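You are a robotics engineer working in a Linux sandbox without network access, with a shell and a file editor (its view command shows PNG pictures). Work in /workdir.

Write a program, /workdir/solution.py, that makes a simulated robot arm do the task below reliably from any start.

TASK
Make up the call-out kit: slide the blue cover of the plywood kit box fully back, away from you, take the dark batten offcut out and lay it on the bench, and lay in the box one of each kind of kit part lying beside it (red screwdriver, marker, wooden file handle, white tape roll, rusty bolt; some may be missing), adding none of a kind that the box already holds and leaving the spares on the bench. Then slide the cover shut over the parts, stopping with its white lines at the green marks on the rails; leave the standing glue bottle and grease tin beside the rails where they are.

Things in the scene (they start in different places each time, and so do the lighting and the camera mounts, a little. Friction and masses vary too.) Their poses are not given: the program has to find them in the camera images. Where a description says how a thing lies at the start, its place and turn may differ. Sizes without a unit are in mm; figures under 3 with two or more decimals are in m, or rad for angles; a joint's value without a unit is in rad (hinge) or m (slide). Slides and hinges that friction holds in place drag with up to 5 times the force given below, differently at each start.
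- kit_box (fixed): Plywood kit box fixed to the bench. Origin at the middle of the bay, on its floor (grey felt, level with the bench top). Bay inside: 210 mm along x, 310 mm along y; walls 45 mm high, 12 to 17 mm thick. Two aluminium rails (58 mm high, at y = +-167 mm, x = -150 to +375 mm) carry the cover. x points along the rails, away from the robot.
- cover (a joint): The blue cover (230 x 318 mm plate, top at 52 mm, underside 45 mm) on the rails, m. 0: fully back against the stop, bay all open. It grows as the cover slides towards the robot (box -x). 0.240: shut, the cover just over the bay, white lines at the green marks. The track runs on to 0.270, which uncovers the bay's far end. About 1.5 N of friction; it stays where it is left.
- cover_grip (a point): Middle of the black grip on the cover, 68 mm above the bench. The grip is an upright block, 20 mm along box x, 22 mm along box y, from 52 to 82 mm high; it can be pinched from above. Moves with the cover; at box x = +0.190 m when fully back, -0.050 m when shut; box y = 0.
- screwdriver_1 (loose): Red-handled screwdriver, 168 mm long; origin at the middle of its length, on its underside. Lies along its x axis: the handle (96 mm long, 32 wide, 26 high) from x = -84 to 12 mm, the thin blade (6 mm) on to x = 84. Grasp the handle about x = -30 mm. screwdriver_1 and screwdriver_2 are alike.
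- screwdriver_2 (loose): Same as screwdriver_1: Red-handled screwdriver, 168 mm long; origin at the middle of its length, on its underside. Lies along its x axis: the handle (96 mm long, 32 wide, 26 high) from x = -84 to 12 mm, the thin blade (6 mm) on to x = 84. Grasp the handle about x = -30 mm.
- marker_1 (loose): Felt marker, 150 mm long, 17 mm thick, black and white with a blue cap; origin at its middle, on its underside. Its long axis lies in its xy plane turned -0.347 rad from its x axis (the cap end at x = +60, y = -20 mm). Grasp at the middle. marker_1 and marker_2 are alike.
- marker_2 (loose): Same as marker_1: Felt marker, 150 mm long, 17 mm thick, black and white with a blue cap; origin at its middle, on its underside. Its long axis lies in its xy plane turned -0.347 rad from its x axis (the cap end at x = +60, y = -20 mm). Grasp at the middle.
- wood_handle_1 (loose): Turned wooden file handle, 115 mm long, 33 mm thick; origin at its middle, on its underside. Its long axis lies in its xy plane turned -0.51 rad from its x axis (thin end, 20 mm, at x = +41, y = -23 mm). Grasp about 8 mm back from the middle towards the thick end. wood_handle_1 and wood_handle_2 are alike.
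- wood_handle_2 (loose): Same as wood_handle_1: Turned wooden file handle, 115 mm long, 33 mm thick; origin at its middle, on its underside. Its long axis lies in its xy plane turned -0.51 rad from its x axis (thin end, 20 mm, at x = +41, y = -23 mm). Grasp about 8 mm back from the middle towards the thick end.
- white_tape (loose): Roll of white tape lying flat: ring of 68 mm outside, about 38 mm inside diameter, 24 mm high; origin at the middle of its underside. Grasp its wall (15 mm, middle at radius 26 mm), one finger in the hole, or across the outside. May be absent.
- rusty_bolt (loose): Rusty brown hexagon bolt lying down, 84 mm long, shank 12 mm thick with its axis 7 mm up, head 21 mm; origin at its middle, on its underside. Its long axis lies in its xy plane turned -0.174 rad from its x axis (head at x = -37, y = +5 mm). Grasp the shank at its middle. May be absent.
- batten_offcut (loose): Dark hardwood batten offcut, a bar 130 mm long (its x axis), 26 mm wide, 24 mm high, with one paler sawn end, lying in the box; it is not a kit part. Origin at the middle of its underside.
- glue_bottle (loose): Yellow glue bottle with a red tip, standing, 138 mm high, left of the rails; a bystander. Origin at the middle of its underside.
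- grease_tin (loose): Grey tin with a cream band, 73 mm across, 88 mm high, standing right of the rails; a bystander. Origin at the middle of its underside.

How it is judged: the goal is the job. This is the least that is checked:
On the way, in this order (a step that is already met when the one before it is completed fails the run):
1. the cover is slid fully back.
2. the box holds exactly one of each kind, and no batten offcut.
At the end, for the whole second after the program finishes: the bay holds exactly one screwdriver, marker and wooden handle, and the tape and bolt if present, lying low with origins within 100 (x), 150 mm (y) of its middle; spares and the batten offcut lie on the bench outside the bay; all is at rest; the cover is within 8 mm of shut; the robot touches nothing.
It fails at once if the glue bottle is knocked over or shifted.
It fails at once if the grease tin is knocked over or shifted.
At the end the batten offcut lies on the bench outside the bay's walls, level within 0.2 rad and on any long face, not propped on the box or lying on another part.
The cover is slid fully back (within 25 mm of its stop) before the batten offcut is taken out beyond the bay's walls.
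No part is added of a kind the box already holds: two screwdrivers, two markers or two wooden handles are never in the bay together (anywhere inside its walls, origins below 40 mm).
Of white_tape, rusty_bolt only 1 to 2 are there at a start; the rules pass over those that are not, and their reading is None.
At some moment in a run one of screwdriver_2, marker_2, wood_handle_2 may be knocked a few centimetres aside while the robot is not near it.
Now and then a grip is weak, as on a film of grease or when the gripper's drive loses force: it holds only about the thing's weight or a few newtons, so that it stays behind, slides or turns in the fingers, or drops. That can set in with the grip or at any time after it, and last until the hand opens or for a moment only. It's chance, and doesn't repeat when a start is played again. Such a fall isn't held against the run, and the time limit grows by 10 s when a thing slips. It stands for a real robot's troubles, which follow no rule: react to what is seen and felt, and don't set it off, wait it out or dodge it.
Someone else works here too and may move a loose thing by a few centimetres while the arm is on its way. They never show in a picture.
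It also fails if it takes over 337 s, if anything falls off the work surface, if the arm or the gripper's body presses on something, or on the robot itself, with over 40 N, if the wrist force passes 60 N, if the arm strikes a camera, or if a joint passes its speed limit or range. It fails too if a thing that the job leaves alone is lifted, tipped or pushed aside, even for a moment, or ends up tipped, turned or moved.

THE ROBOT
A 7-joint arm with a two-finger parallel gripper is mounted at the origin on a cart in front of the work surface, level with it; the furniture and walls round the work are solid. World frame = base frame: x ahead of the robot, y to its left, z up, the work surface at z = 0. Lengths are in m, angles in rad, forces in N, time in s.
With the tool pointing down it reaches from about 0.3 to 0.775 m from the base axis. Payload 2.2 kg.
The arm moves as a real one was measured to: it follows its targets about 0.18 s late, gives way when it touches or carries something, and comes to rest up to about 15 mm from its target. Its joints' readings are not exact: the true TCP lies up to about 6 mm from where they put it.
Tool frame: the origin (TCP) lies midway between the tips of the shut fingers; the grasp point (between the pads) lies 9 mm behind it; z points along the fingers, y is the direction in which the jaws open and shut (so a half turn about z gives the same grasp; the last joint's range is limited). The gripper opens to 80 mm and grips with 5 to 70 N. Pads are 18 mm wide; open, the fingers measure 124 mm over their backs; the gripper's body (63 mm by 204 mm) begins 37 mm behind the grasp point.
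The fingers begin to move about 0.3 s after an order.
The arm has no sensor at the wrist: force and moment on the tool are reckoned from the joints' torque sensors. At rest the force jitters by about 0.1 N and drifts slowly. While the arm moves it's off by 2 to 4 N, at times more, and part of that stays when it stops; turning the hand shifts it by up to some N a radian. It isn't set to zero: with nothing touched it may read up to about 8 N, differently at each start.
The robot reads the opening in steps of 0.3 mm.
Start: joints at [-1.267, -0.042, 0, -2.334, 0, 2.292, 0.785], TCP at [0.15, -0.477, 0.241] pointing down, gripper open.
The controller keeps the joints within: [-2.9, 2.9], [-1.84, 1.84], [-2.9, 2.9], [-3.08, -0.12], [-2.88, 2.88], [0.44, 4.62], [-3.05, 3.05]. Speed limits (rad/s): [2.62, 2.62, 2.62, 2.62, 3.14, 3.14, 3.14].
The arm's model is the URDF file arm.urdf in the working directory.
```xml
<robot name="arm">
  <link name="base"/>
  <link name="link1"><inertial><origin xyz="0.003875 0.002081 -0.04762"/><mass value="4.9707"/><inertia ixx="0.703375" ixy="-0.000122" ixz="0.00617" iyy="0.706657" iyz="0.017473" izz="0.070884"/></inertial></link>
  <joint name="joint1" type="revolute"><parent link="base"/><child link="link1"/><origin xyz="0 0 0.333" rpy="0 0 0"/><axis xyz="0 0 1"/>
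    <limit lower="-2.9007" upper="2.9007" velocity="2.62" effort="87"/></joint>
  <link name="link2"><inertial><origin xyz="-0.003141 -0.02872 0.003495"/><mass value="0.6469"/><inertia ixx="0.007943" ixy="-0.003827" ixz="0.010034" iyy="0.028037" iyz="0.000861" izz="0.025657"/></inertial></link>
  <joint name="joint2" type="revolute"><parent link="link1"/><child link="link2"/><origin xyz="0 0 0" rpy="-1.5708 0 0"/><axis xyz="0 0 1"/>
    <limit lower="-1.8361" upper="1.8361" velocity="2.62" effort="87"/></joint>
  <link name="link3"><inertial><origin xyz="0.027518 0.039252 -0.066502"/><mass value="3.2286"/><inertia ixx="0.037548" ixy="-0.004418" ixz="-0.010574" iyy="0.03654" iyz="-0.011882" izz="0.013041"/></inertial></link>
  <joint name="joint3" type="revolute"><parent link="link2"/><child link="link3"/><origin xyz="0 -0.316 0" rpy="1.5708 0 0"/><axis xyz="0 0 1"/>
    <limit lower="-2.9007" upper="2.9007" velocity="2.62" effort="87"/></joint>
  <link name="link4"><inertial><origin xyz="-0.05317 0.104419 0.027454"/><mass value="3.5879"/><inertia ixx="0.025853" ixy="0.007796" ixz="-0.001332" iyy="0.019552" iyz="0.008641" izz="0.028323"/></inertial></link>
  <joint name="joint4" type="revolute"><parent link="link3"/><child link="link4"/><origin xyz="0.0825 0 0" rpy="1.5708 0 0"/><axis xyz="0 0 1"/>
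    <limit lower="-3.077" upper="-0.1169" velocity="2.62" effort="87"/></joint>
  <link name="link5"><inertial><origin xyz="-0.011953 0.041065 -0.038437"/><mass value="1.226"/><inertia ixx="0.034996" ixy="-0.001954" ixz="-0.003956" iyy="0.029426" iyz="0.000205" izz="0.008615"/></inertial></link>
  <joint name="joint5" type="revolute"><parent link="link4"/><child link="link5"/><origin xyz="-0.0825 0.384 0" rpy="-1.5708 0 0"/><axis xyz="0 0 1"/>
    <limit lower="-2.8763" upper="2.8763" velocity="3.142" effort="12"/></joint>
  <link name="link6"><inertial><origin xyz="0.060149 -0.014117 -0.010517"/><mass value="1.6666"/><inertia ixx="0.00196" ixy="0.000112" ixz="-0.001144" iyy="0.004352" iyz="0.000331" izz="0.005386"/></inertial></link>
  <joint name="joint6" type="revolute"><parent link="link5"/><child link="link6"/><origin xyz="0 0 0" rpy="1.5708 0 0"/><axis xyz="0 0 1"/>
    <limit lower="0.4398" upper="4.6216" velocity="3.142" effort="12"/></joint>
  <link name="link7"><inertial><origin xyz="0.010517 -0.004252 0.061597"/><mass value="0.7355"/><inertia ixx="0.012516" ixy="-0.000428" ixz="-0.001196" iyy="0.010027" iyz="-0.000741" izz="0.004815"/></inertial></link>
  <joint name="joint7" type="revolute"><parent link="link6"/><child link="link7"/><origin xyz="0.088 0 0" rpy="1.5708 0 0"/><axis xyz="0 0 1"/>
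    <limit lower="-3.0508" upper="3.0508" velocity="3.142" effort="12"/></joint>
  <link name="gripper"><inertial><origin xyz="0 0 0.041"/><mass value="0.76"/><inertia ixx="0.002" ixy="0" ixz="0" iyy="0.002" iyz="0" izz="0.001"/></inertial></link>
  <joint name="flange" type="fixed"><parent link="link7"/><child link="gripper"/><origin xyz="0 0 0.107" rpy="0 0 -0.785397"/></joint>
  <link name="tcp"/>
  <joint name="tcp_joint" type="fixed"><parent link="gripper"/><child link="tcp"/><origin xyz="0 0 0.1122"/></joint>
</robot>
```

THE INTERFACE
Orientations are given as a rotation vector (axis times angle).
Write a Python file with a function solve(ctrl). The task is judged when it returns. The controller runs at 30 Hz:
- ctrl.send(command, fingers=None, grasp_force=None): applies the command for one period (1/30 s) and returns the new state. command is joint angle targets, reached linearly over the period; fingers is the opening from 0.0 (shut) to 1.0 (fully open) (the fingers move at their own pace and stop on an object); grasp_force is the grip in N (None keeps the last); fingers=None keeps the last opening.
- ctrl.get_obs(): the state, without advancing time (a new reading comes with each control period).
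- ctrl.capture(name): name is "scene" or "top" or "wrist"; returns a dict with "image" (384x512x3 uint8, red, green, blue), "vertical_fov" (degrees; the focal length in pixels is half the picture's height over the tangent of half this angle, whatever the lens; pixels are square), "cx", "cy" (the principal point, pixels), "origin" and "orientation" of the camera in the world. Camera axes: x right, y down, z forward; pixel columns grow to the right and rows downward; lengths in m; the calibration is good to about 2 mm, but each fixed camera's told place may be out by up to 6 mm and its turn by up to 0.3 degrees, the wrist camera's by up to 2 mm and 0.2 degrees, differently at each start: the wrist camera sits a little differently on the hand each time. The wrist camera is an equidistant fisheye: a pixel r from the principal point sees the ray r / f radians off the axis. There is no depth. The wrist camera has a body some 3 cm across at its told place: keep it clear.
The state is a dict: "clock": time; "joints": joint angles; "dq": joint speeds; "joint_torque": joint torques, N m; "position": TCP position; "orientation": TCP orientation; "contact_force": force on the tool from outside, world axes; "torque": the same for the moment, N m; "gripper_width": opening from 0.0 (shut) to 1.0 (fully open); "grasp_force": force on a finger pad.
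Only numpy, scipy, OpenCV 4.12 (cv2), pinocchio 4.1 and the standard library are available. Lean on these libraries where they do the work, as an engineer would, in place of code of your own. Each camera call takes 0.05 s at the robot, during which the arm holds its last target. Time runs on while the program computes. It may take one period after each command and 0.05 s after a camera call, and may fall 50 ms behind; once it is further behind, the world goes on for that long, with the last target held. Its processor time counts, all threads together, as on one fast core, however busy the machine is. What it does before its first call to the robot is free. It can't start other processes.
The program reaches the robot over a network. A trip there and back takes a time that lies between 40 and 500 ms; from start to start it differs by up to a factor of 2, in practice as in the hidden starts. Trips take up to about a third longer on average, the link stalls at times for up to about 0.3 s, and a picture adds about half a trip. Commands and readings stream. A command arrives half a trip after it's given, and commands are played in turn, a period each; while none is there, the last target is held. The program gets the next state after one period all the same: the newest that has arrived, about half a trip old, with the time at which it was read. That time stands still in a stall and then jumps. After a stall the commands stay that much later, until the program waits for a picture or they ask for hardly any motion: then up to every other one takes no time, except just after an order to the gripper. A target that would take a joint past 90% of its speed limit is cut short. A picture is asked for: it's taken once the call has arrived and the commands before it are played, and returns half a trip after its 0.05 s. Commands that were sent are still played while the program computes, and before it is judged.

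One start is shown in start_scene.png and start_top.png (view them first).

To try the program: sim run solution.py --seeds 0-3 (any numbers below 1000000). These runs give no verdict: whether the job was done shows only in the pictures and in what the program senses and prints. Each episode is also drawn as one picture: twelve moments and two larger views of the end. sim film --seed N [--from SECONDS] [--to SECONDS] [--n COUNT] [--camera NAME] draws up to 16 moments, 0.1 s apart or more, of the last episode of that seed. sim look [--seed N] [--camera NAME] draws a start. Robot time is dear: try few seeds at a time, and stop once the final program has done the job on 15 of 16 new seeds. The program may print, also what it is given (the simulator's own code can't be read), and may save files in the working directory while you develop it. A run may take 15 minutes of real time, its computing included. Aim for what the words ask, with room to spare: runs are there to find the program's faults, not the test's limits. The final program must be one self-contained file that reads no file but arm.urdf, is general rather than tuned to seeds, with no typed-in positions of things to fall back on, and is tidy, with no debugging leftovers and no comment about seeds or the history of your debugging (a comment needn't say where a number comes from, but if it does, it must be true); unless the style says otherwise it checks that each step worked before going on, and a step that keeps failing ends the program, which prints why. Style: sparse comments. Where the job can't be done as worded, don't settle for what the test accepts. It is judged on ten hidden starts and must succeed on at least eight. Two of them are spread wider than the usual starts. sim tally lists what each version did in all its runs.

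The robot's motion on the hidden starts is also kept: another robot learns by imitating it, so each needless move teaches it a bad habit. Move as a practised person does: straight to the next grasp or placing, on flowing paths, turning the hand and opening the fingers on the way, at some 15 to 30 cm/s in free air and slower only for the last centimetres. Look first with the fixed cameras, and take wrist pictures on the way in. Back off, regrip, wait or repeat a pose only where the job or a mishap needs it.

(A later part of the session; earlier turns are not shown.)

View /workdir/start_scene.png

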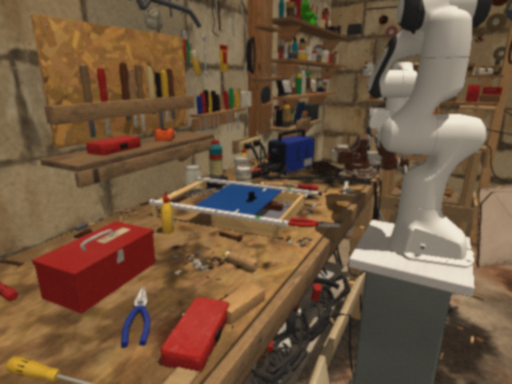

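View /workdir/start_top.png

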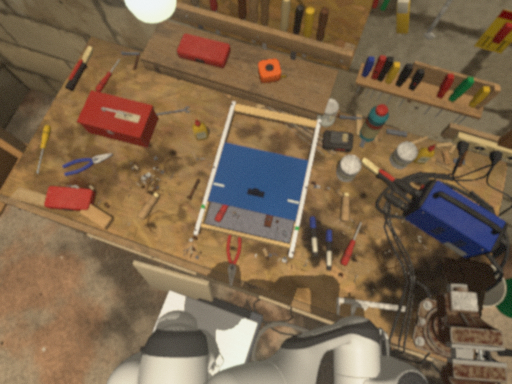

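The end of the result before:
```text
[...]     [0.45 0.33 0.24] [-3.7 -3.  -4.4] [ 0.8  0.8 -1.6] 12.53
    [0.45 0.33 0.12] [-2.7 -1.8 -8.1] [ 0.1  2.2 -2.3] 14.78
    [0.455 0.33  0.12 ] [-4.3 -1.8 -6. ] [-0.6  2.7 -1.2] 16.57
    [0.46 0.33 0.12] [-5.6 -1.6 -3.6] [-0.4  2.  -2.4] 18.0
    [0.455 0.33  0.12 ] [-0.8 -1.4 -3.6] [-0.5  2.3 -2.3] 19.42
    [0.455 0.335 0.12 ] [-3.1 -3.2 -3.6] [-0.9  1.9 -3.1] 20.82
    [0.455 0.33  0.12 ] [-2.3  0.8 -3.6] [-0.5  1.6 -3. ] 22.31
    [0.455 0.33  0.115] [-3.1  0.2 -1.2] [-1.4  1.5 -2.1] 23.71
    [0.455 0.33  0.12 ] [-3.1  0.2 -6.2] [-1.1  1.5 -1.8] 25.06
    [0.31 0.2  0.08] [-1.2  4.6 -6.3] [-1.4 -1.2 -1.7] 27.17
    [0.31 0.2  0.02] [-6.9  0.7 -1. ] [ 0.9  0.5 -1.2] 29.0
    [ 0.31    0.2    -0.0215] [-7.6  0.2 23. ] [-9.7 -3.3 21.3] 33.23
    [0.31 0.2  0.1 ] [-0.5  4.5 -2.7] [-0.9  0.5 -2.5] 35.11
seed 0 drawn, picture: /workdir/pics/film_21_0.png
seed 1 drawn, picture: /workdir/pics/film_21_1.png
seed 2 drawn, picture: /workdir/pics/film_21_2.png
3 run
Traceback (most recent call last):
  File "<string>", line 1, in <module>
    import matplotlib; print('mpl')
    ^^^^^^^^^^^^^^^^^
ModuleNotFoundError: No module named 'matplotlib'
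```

```bash
cd /workdir; cat >> dev/lib.py <<'E'
def plot(name,rows,W=1800,H=190):
    out=[]
    for title,curves in rows:
        im=np.full((H,W,3),255,np.uint8)
        lo=min(np.min(y) for x,y in curves);hi=max(np.max(y) for x,y in curves)+1e-9
        x0=min(x[0] for x,y in curves);x1=max(x[-1] for x,y in curves)
        fy=lambda y:(H-5-(np.asarray(y)-lo)/(hi-lo)*(H-10));fx=lambda x:(np.asarray(x)-x0)/(x1-x0)*W
        st=1 if x1-x0<45 else 5
        for t in range(int(x0)+1,int(x1)+1):
            if t%st==0: cv2.line(im,(int(fx(t)),0),(int(fx(t)),H),(225,)*3); cv2.putText(im,str(t),(int(fx(t)),H-3),0,.35,(90,)*3)
        cv2.line(im,(0,int(fy(0))),(W,int(fy(0))),(160,)*3)
        for (x,y),c in zip(curves,[(220,0,0),(0,150,0),(0,0,220),(0,0,0)]): cv2.polylines(im,[np.c_[fx(x),fy(y)].astype(np.int32)],False,c,1,cv2.LINE_AA)
        cv2.putText(im,f'{title} [{lo:.3g},{hi:.3g}]',(5,14),0,.5,(0,0,0)); im[-1]=0; out.append(im)
    save(name,np.vstack(out))
E
cat > dev/v4.py <<'E'
from lib import *
fs=sorted(glob.glob('data/e1_*'))
log,pics=pickle.load(open(fs[0],'rb'))
q=np.array([l[0] for l in log]);m=np.array([l[2]['joints'] for l in log]);t=np.array([l[2]['clock'] for l in log])
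i=np.arange(len(q))/30
rows=[]
for j in range(7):
    v=np.gradient(q[:,j])*30
    rows.append((f'j{j+1}',[(i[9:],np.clip((m[9:,j]-q[:-9,j])*1e3,-25,25)),(i,np.clip(v*100,-20,20))]))
rows.append(('clock',[(i,t-i)]))
plot('pics/a.png',rows)
for f in fs:
    log,pics=pickle.load(open(f,'rb'))
    print([(p[0],round(p[3]['clock'],2),round(log[p[2]-1][2]['clock'],2),round(log[p[2]][2]['clock'],2)) for p in pics])
log,pics=pickle.load(open(fs[0],'rb'))
a=[p[1]['image'] for p in pics[3:]]
save('pics/b.png',np.vstack([np.hstack(a[0:3]),np.hstack(a[3:6]),np.hstack([a[7],a[8],a[9]])]))
E
python3 dev/v4.py
```

View /workdir/pics/a.png

View /workdir/pics/b.png

```text
[('top', 0.32, 35.41, 1.69), ('top', 0.69, 35.41, 1.69), ('top', 1.23, 35.41, 1.69), ('wrist', 1.66, 35.41, 1.69), ('wrist', 4.66, 4.24, 4.69), ('wrist', 6.7, 6.21, 6.72), ('wrist', 9.93, 9.51, 10.41), ('top', 10.38, 9.51, 10.41), ('wrist', 13.67, 13.23, 14.18), ('top', 14.14, 13.23, 14.18), ('wrist', 16.13, 15.68, 16.17), ('wrist', 28.64, 28.18, 28.68), ('wrist', 33.95, 33.46, 33.98)]
[('top', 0.35, 37.08, 1.98), ('top', 0.88, 37.08, 1.98), ('top', 1.45, 37.08, 1.98), ('wrist', 1.95, 37.08, 1.98), ('wrist', 5.08, 4.53, 5.11), ('wrist', 7.15, 6.61, 7.18), ('wrist', 10.4, 9.93, 10.94), ('top', 10.91, 9.93, 10.94), ('wrist', 14.32, 13.76, 14.83), ('top', 14.79, 13.76, 14.83), ('wrist', 16.85, 16.34, 16.87), ('wrist', 29.38, 28.9, 29.42), ('wrist', 35.56, 35.05, 35.59)]
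[('top', 0.28, 35.11, 1.33), ('top', 0.62, 35.11, 1.33), ('top', 0.93, 35.11, 1.33), ('wrist', 1.27, 35.11, 1.33), ('wrist', 4.22, 3.86, 4.25), ('wrist', 6.15, 5.78, 6.18), ('wrist', 9.3, 8.92, 9.62), ('top', 9.62, 8.92, 9.62), ('wrist', 12.89, 12.53, 13.26), ('top', 13.22, 12.53, 13.26), ('wrist', 15.12, 14.78, 15.17), ('wrist', 27.58, 27.17, 27.61), ('wrist', 33.61, 33.23, 33.63)]
```

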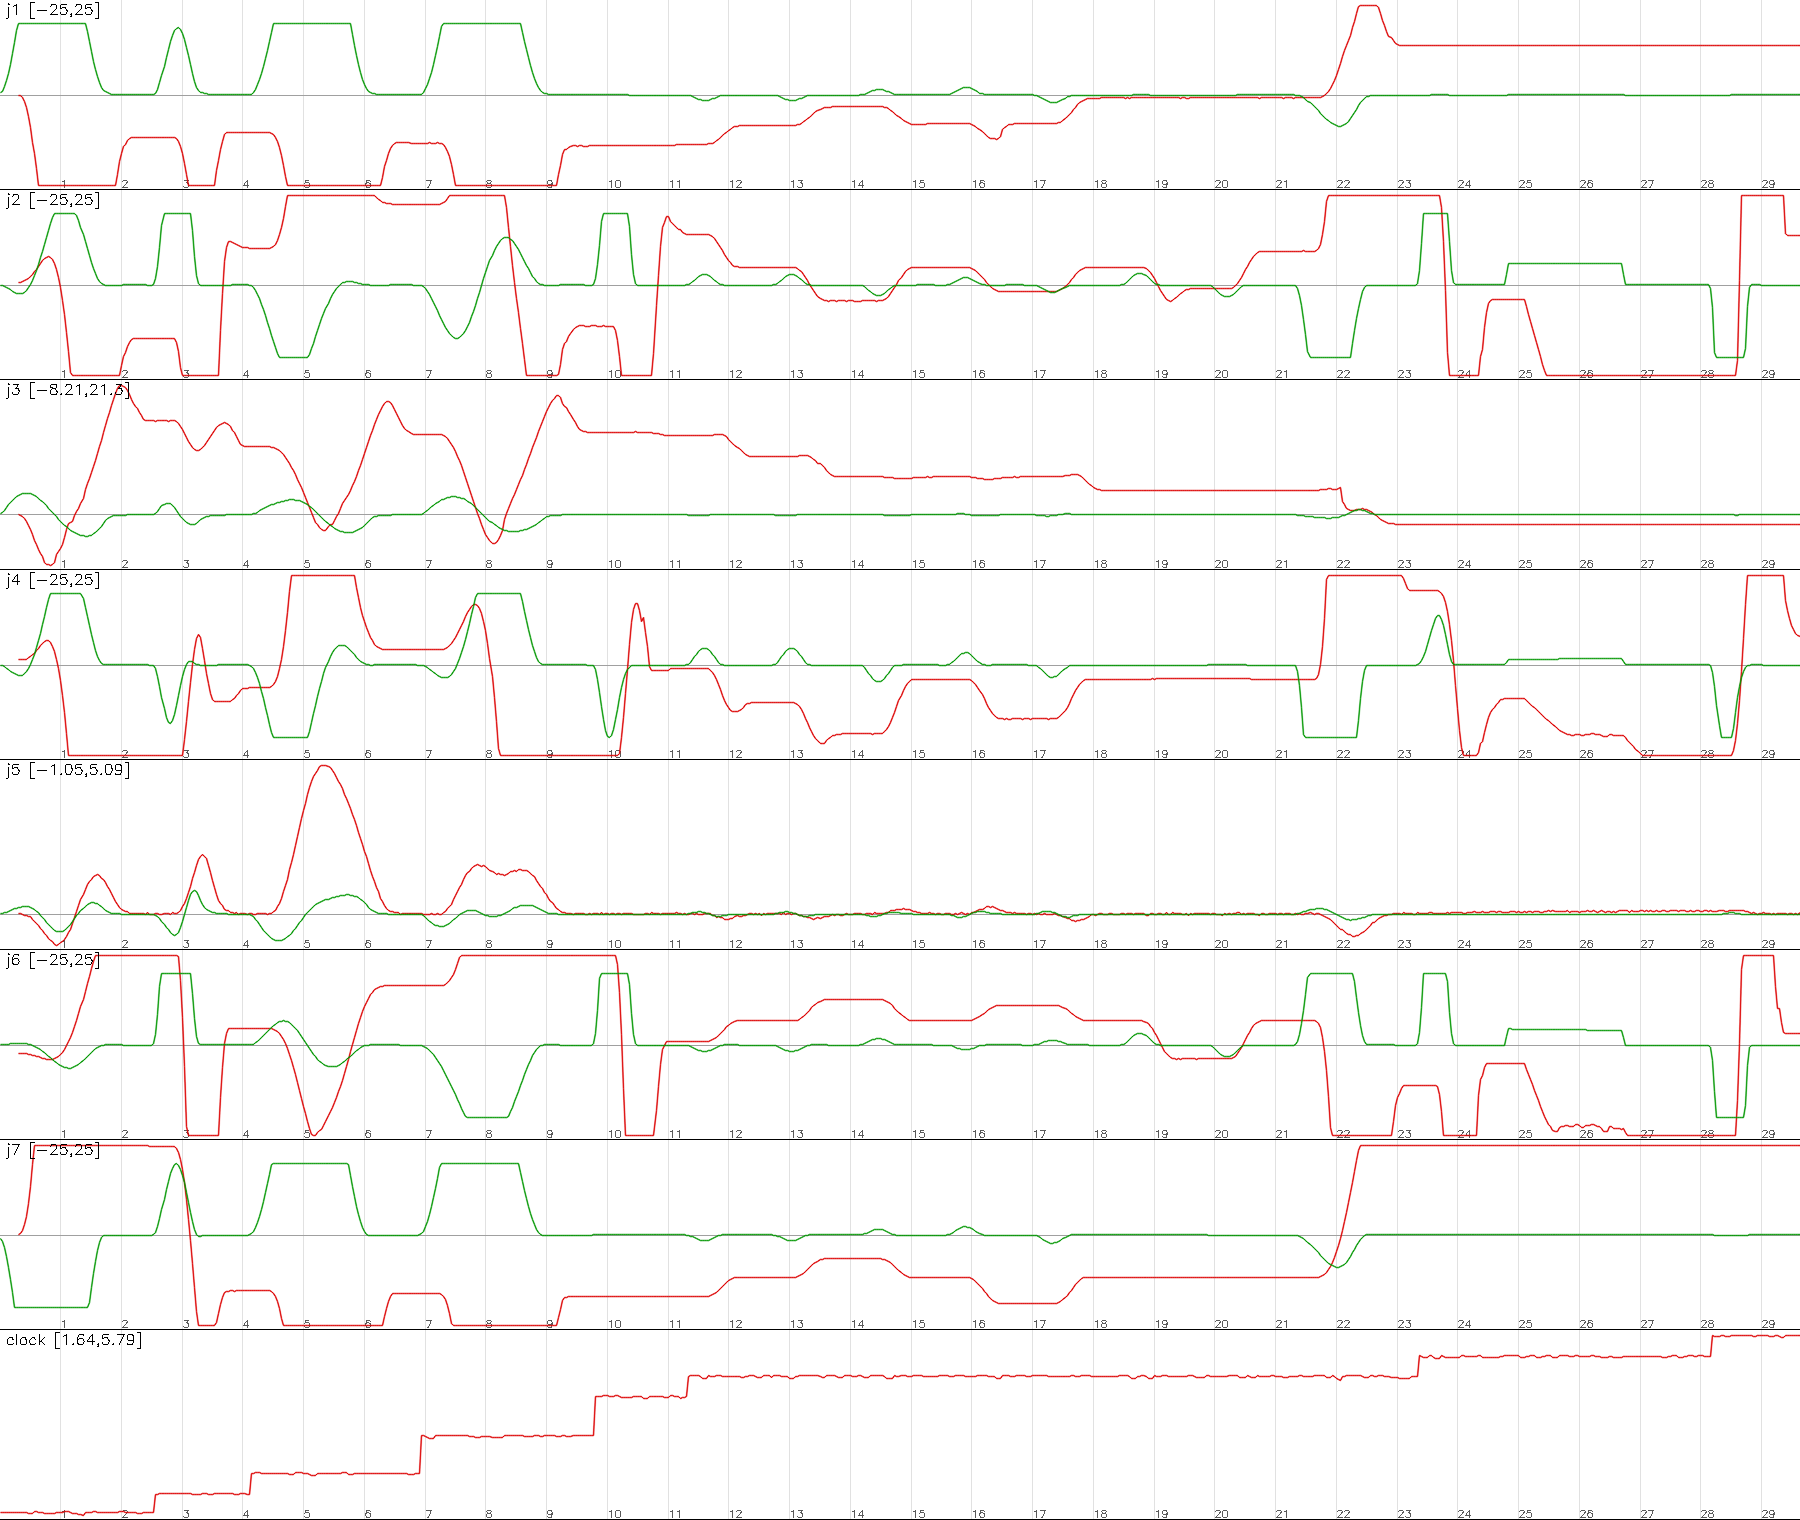

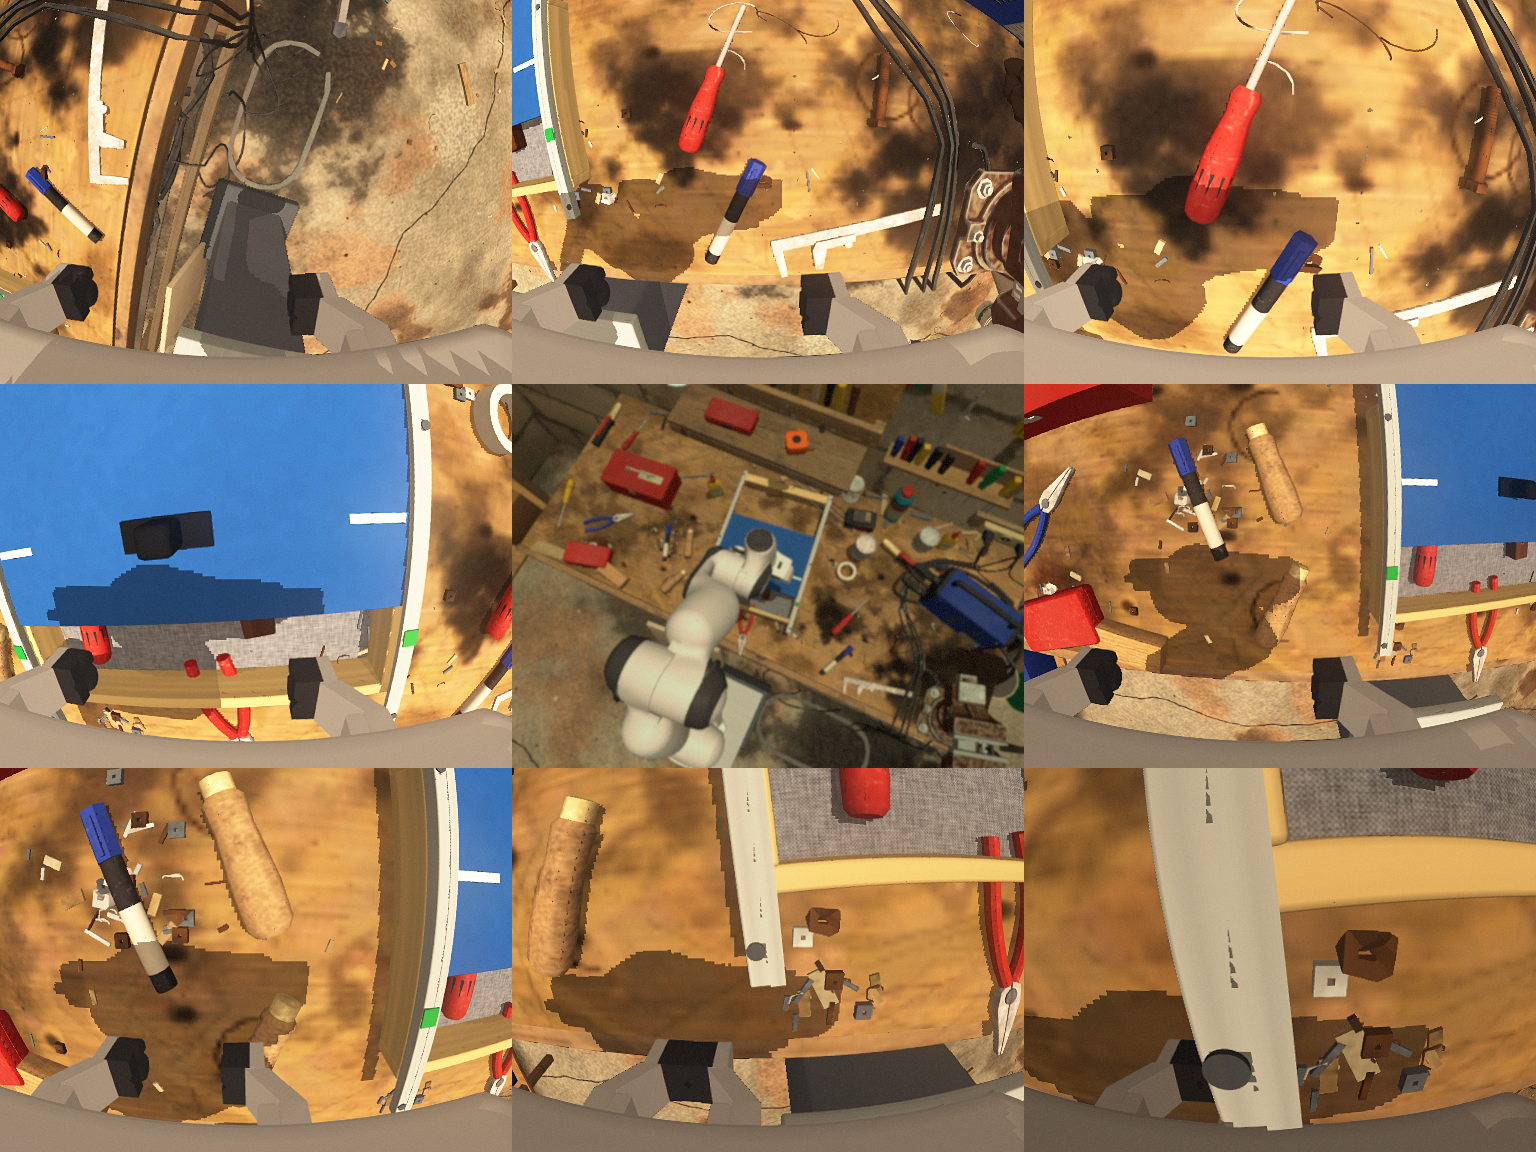

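```bash
cd /workdir; cat > dev/fit.py <<'E'
from lib import *
import pinocchio as pin
from scipy.optimize import least_squares
M=pin.buildModelFromUrdf('arm.urdf');D=M.createData()
rows=[]
for f in sorted(glob.glob('data/e1_*'))[::2]:
    log,pics=pickle.load(open(f,'rb'))
    log=log[:740]
    q=np.array([l[0] for l in log]);m=np.array([l[2]['joints'] for l in log]);t=np.array([l[2]['clock'] for l in log]);dq=np.array([l[2]['dq'] for l in log])
    from scipy.ndimage import median_filter
    i=np.arange(len(q))/30; ts=median_filter(t-i,9)+i
    g=np.array([pin.computeGeneralizedGravity(M,D,x).copy() for x in m])
    for j in range(7):
        mv=np.abs(dq[:,j])>0.012
        best=None
        for d in np.arange(0.1,.7,.01):
            e=np.interp(t,ts+d,q[:,j])-m[:,j]
            A=np.c_[dq[:,j],np.sign(dq[:,j]),np.ones(len(t)),g[:,j]*(j in(1,3))]
            k=np.linalg.lstsq(A[mv],e[mv],rcond=None)[0]; r=np.std((e-A@k)[mv])
            if best is None or r<best[0]: best=(r,d,k,e,A)
        r,d,k,e,A=best; print(j+1,round(r*1e3,1),round(d,2),k.round(4))
        if len(rows)<7: rows.append((f'{j+1}',[(t,1e3*(e-k[0]*dq[:,j])),(t,np.clip(dq[:,j]*100,-10,10))]))
plot('pics/a.png',rows)
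E
python3 dev/fit.py
```

View /workdir/pics/a.png

```text
1 7.6 0.4 [ 0.074   0.0115 -0.0023  0.    ]
2 16.7 0.59 [-0.0591  0.0185 -0.0445 -0.001 ]
3 2.6 0.69 [-0.049   0.0038 -0.008   0.    ]
4 18.8 0.48 [ 0.1341  0.0049 -0.0225  0.0016]
5 nan 0.1 [0. 0. 0. 0.]
6 17.2 0.42 [ 0.0793  0.0198 -0.0091  0.    ]
7 9.5 0.37 [ 0.1366  0.0187 -0.0066  0.    ]
1 5.2 0.36 [0.025  0.011  0.0025 0.    ]
2 11.5 0.54 [-0.0893  0.0194 -0.0318 -0.0007]
3 2.9 0.69 [-0.0457  0.0018 -0.0078  0.    ]
4 12.9 0.36 [ 0.0881  0.0177 -0.0185  0.0013]
5 nan 0.1 [0. 0. 0. 0.]
6 10.4 0.36 [ 0.0583  0.0197 -0.0087  0.    ]
7 7.3 0.32 [ 0.0973  0.0226 -0.0052  0.    ]
numpy/_core/_methods.py:222: RuntimeWarning: Degrees of freedom <= 0 for slice
  ret = _var(a, axis=axis, dtype=dtype, out=out, ddof=ddof,
numpy/_core/_methods.py:180: RuntimeWarning: invalid value encountered in divide
  arrmean = um.true_divide(arrmean, div, out=arrmean,
numpy/_core/_methods.py:214: RuntimeWarning: invalid value encountered in scalar divide
  ret = ret.dtype.type(ret / rcount)
```

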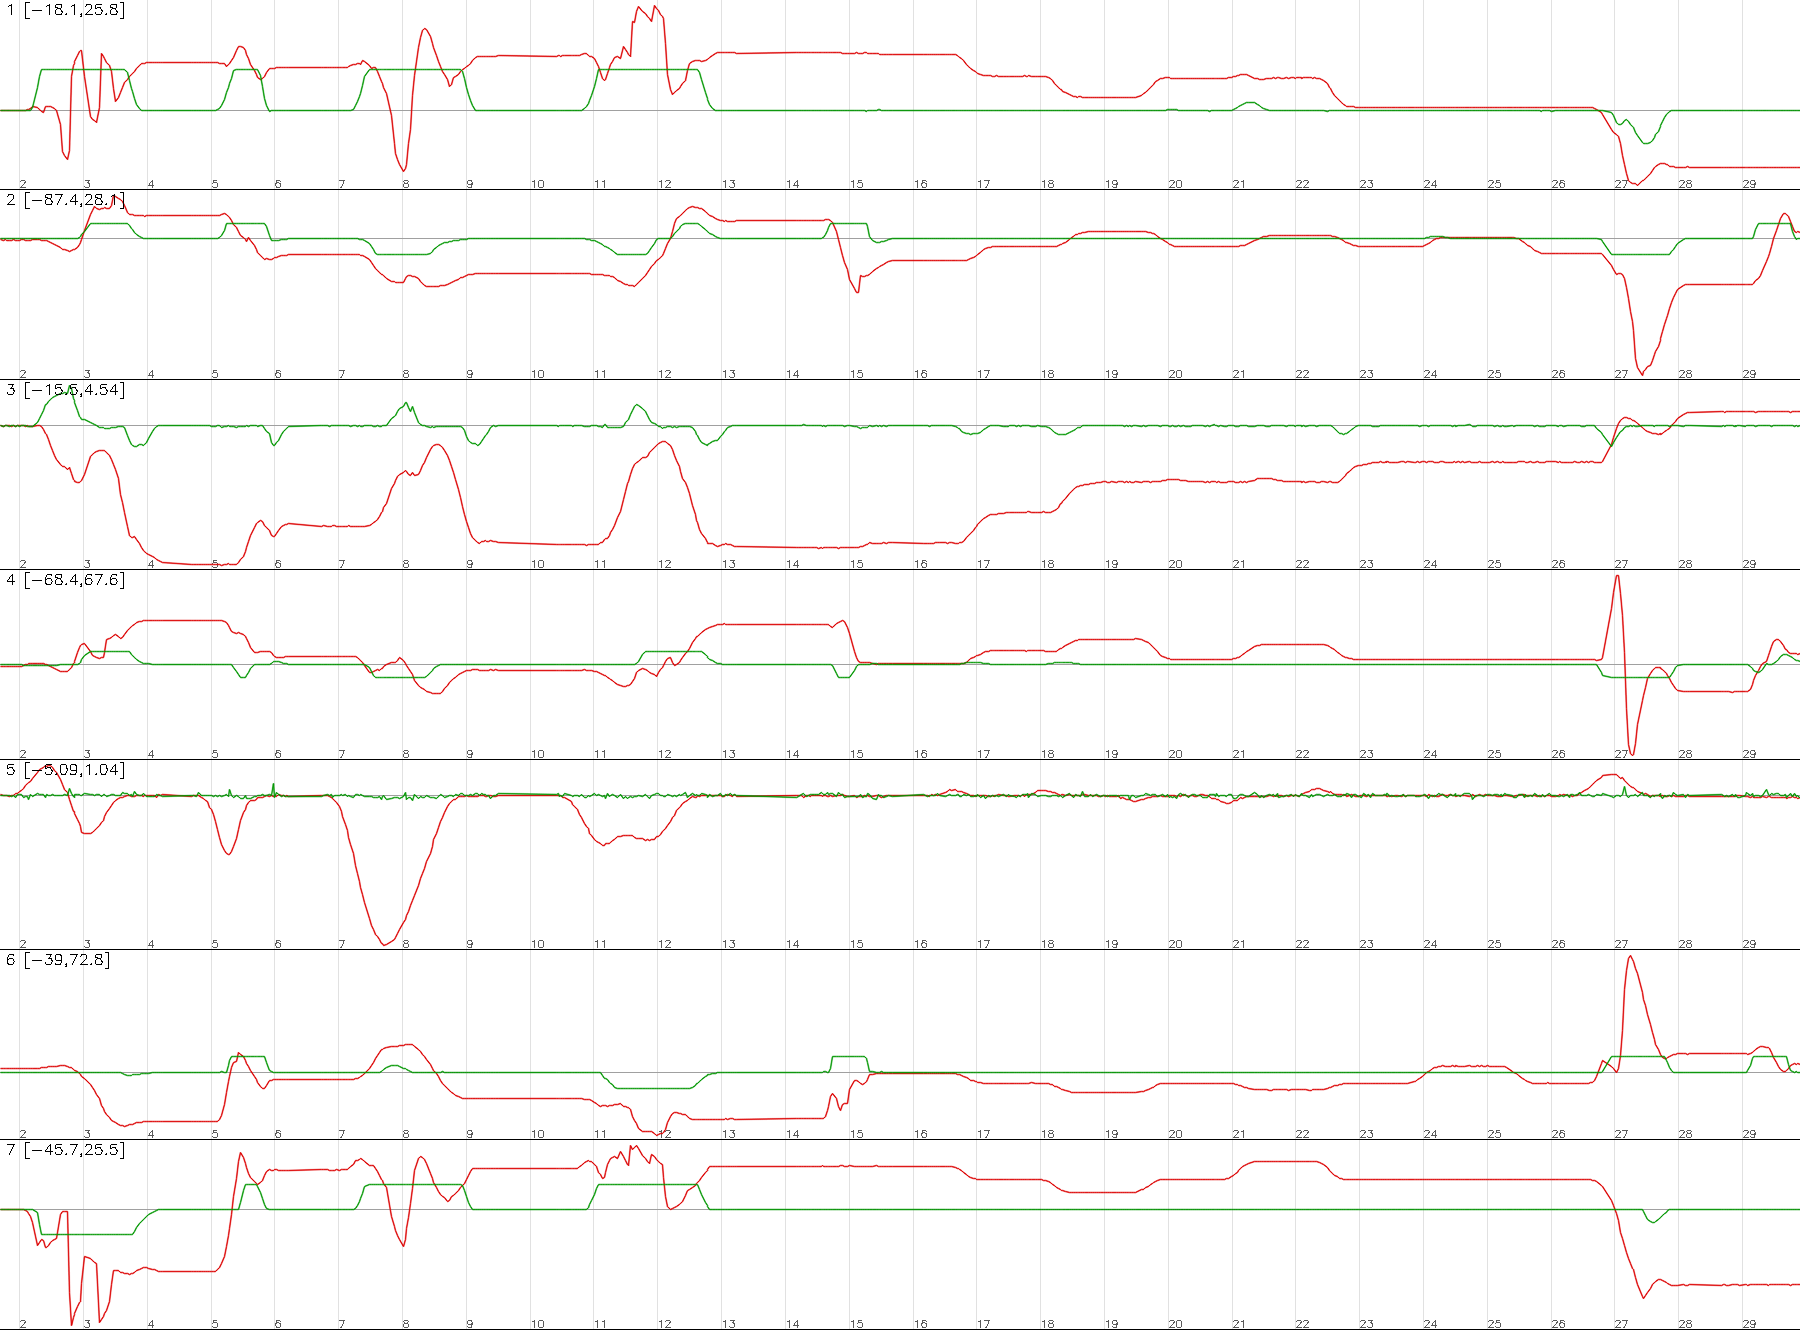

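```bash
cd /workdir; cat > dev/fit.py <<'E'
from lib import *
import pinocchio as pin
from scipy.ndimage import median_filter
M=pin.buildModelFromUrdf('arm.urdf');D=M.createData();F=M.getFrameId('tcp')
f=sorted(glob.glob('data/e1_*'))[2]
log,pics=pickle.load(open(f,'rb'))
q=np.array([l[0] for l in log]);m=np.array([l[2]['joints'] for l in log]);t=np.array([l[2]['clock'] for l in log]);dq=np.array([l[2]['dq'] for l in log]);cf=np.array([np.r_[l[2]['contact_force'],l[2]['torque']] for l in log])
i=np.arange(len(q))/30; ts=median_filter(t-i,9)+i
Js=np.array([pin.computeFrameJacobian(M,D,x,F,pin.LOCAL_WORLD_ALIGNED).copy() for x in m])
Jf=Js.copy()
Kq=np.diag([40,30,50,25,35,25,10.]);Dq=np.diag([4,6,5,5,3,2,1.])
for k,x in enumerate(m):
    Jf[k,:3]+=np.cross(Js[k,3:].T,[0,0,.112]).T
K=Kq+Jf.transpose(0,2,1)@np.diag([750]*3+[15]*3)@Jf; Dm=Dq+Jf.transpose(0,2,1)@np.diag([37]*3+[2]*3)@Jf
e=np.array([np.interp(t,ts+.29,q[:,j]) for j in range(7)]).T-m
tau=(K@e[...,None]-Dm@dq[...,None])[...,0]
plot('pics/a.png',[(f'{j+1}',[(t,np.clip(tau[:,j],-4,4)),(t,np.clip(dq[:,j]*30,-1,1))]) for j in range(7)])
E
python3 dev/fit.py
```

View /workdir/pics/a.png

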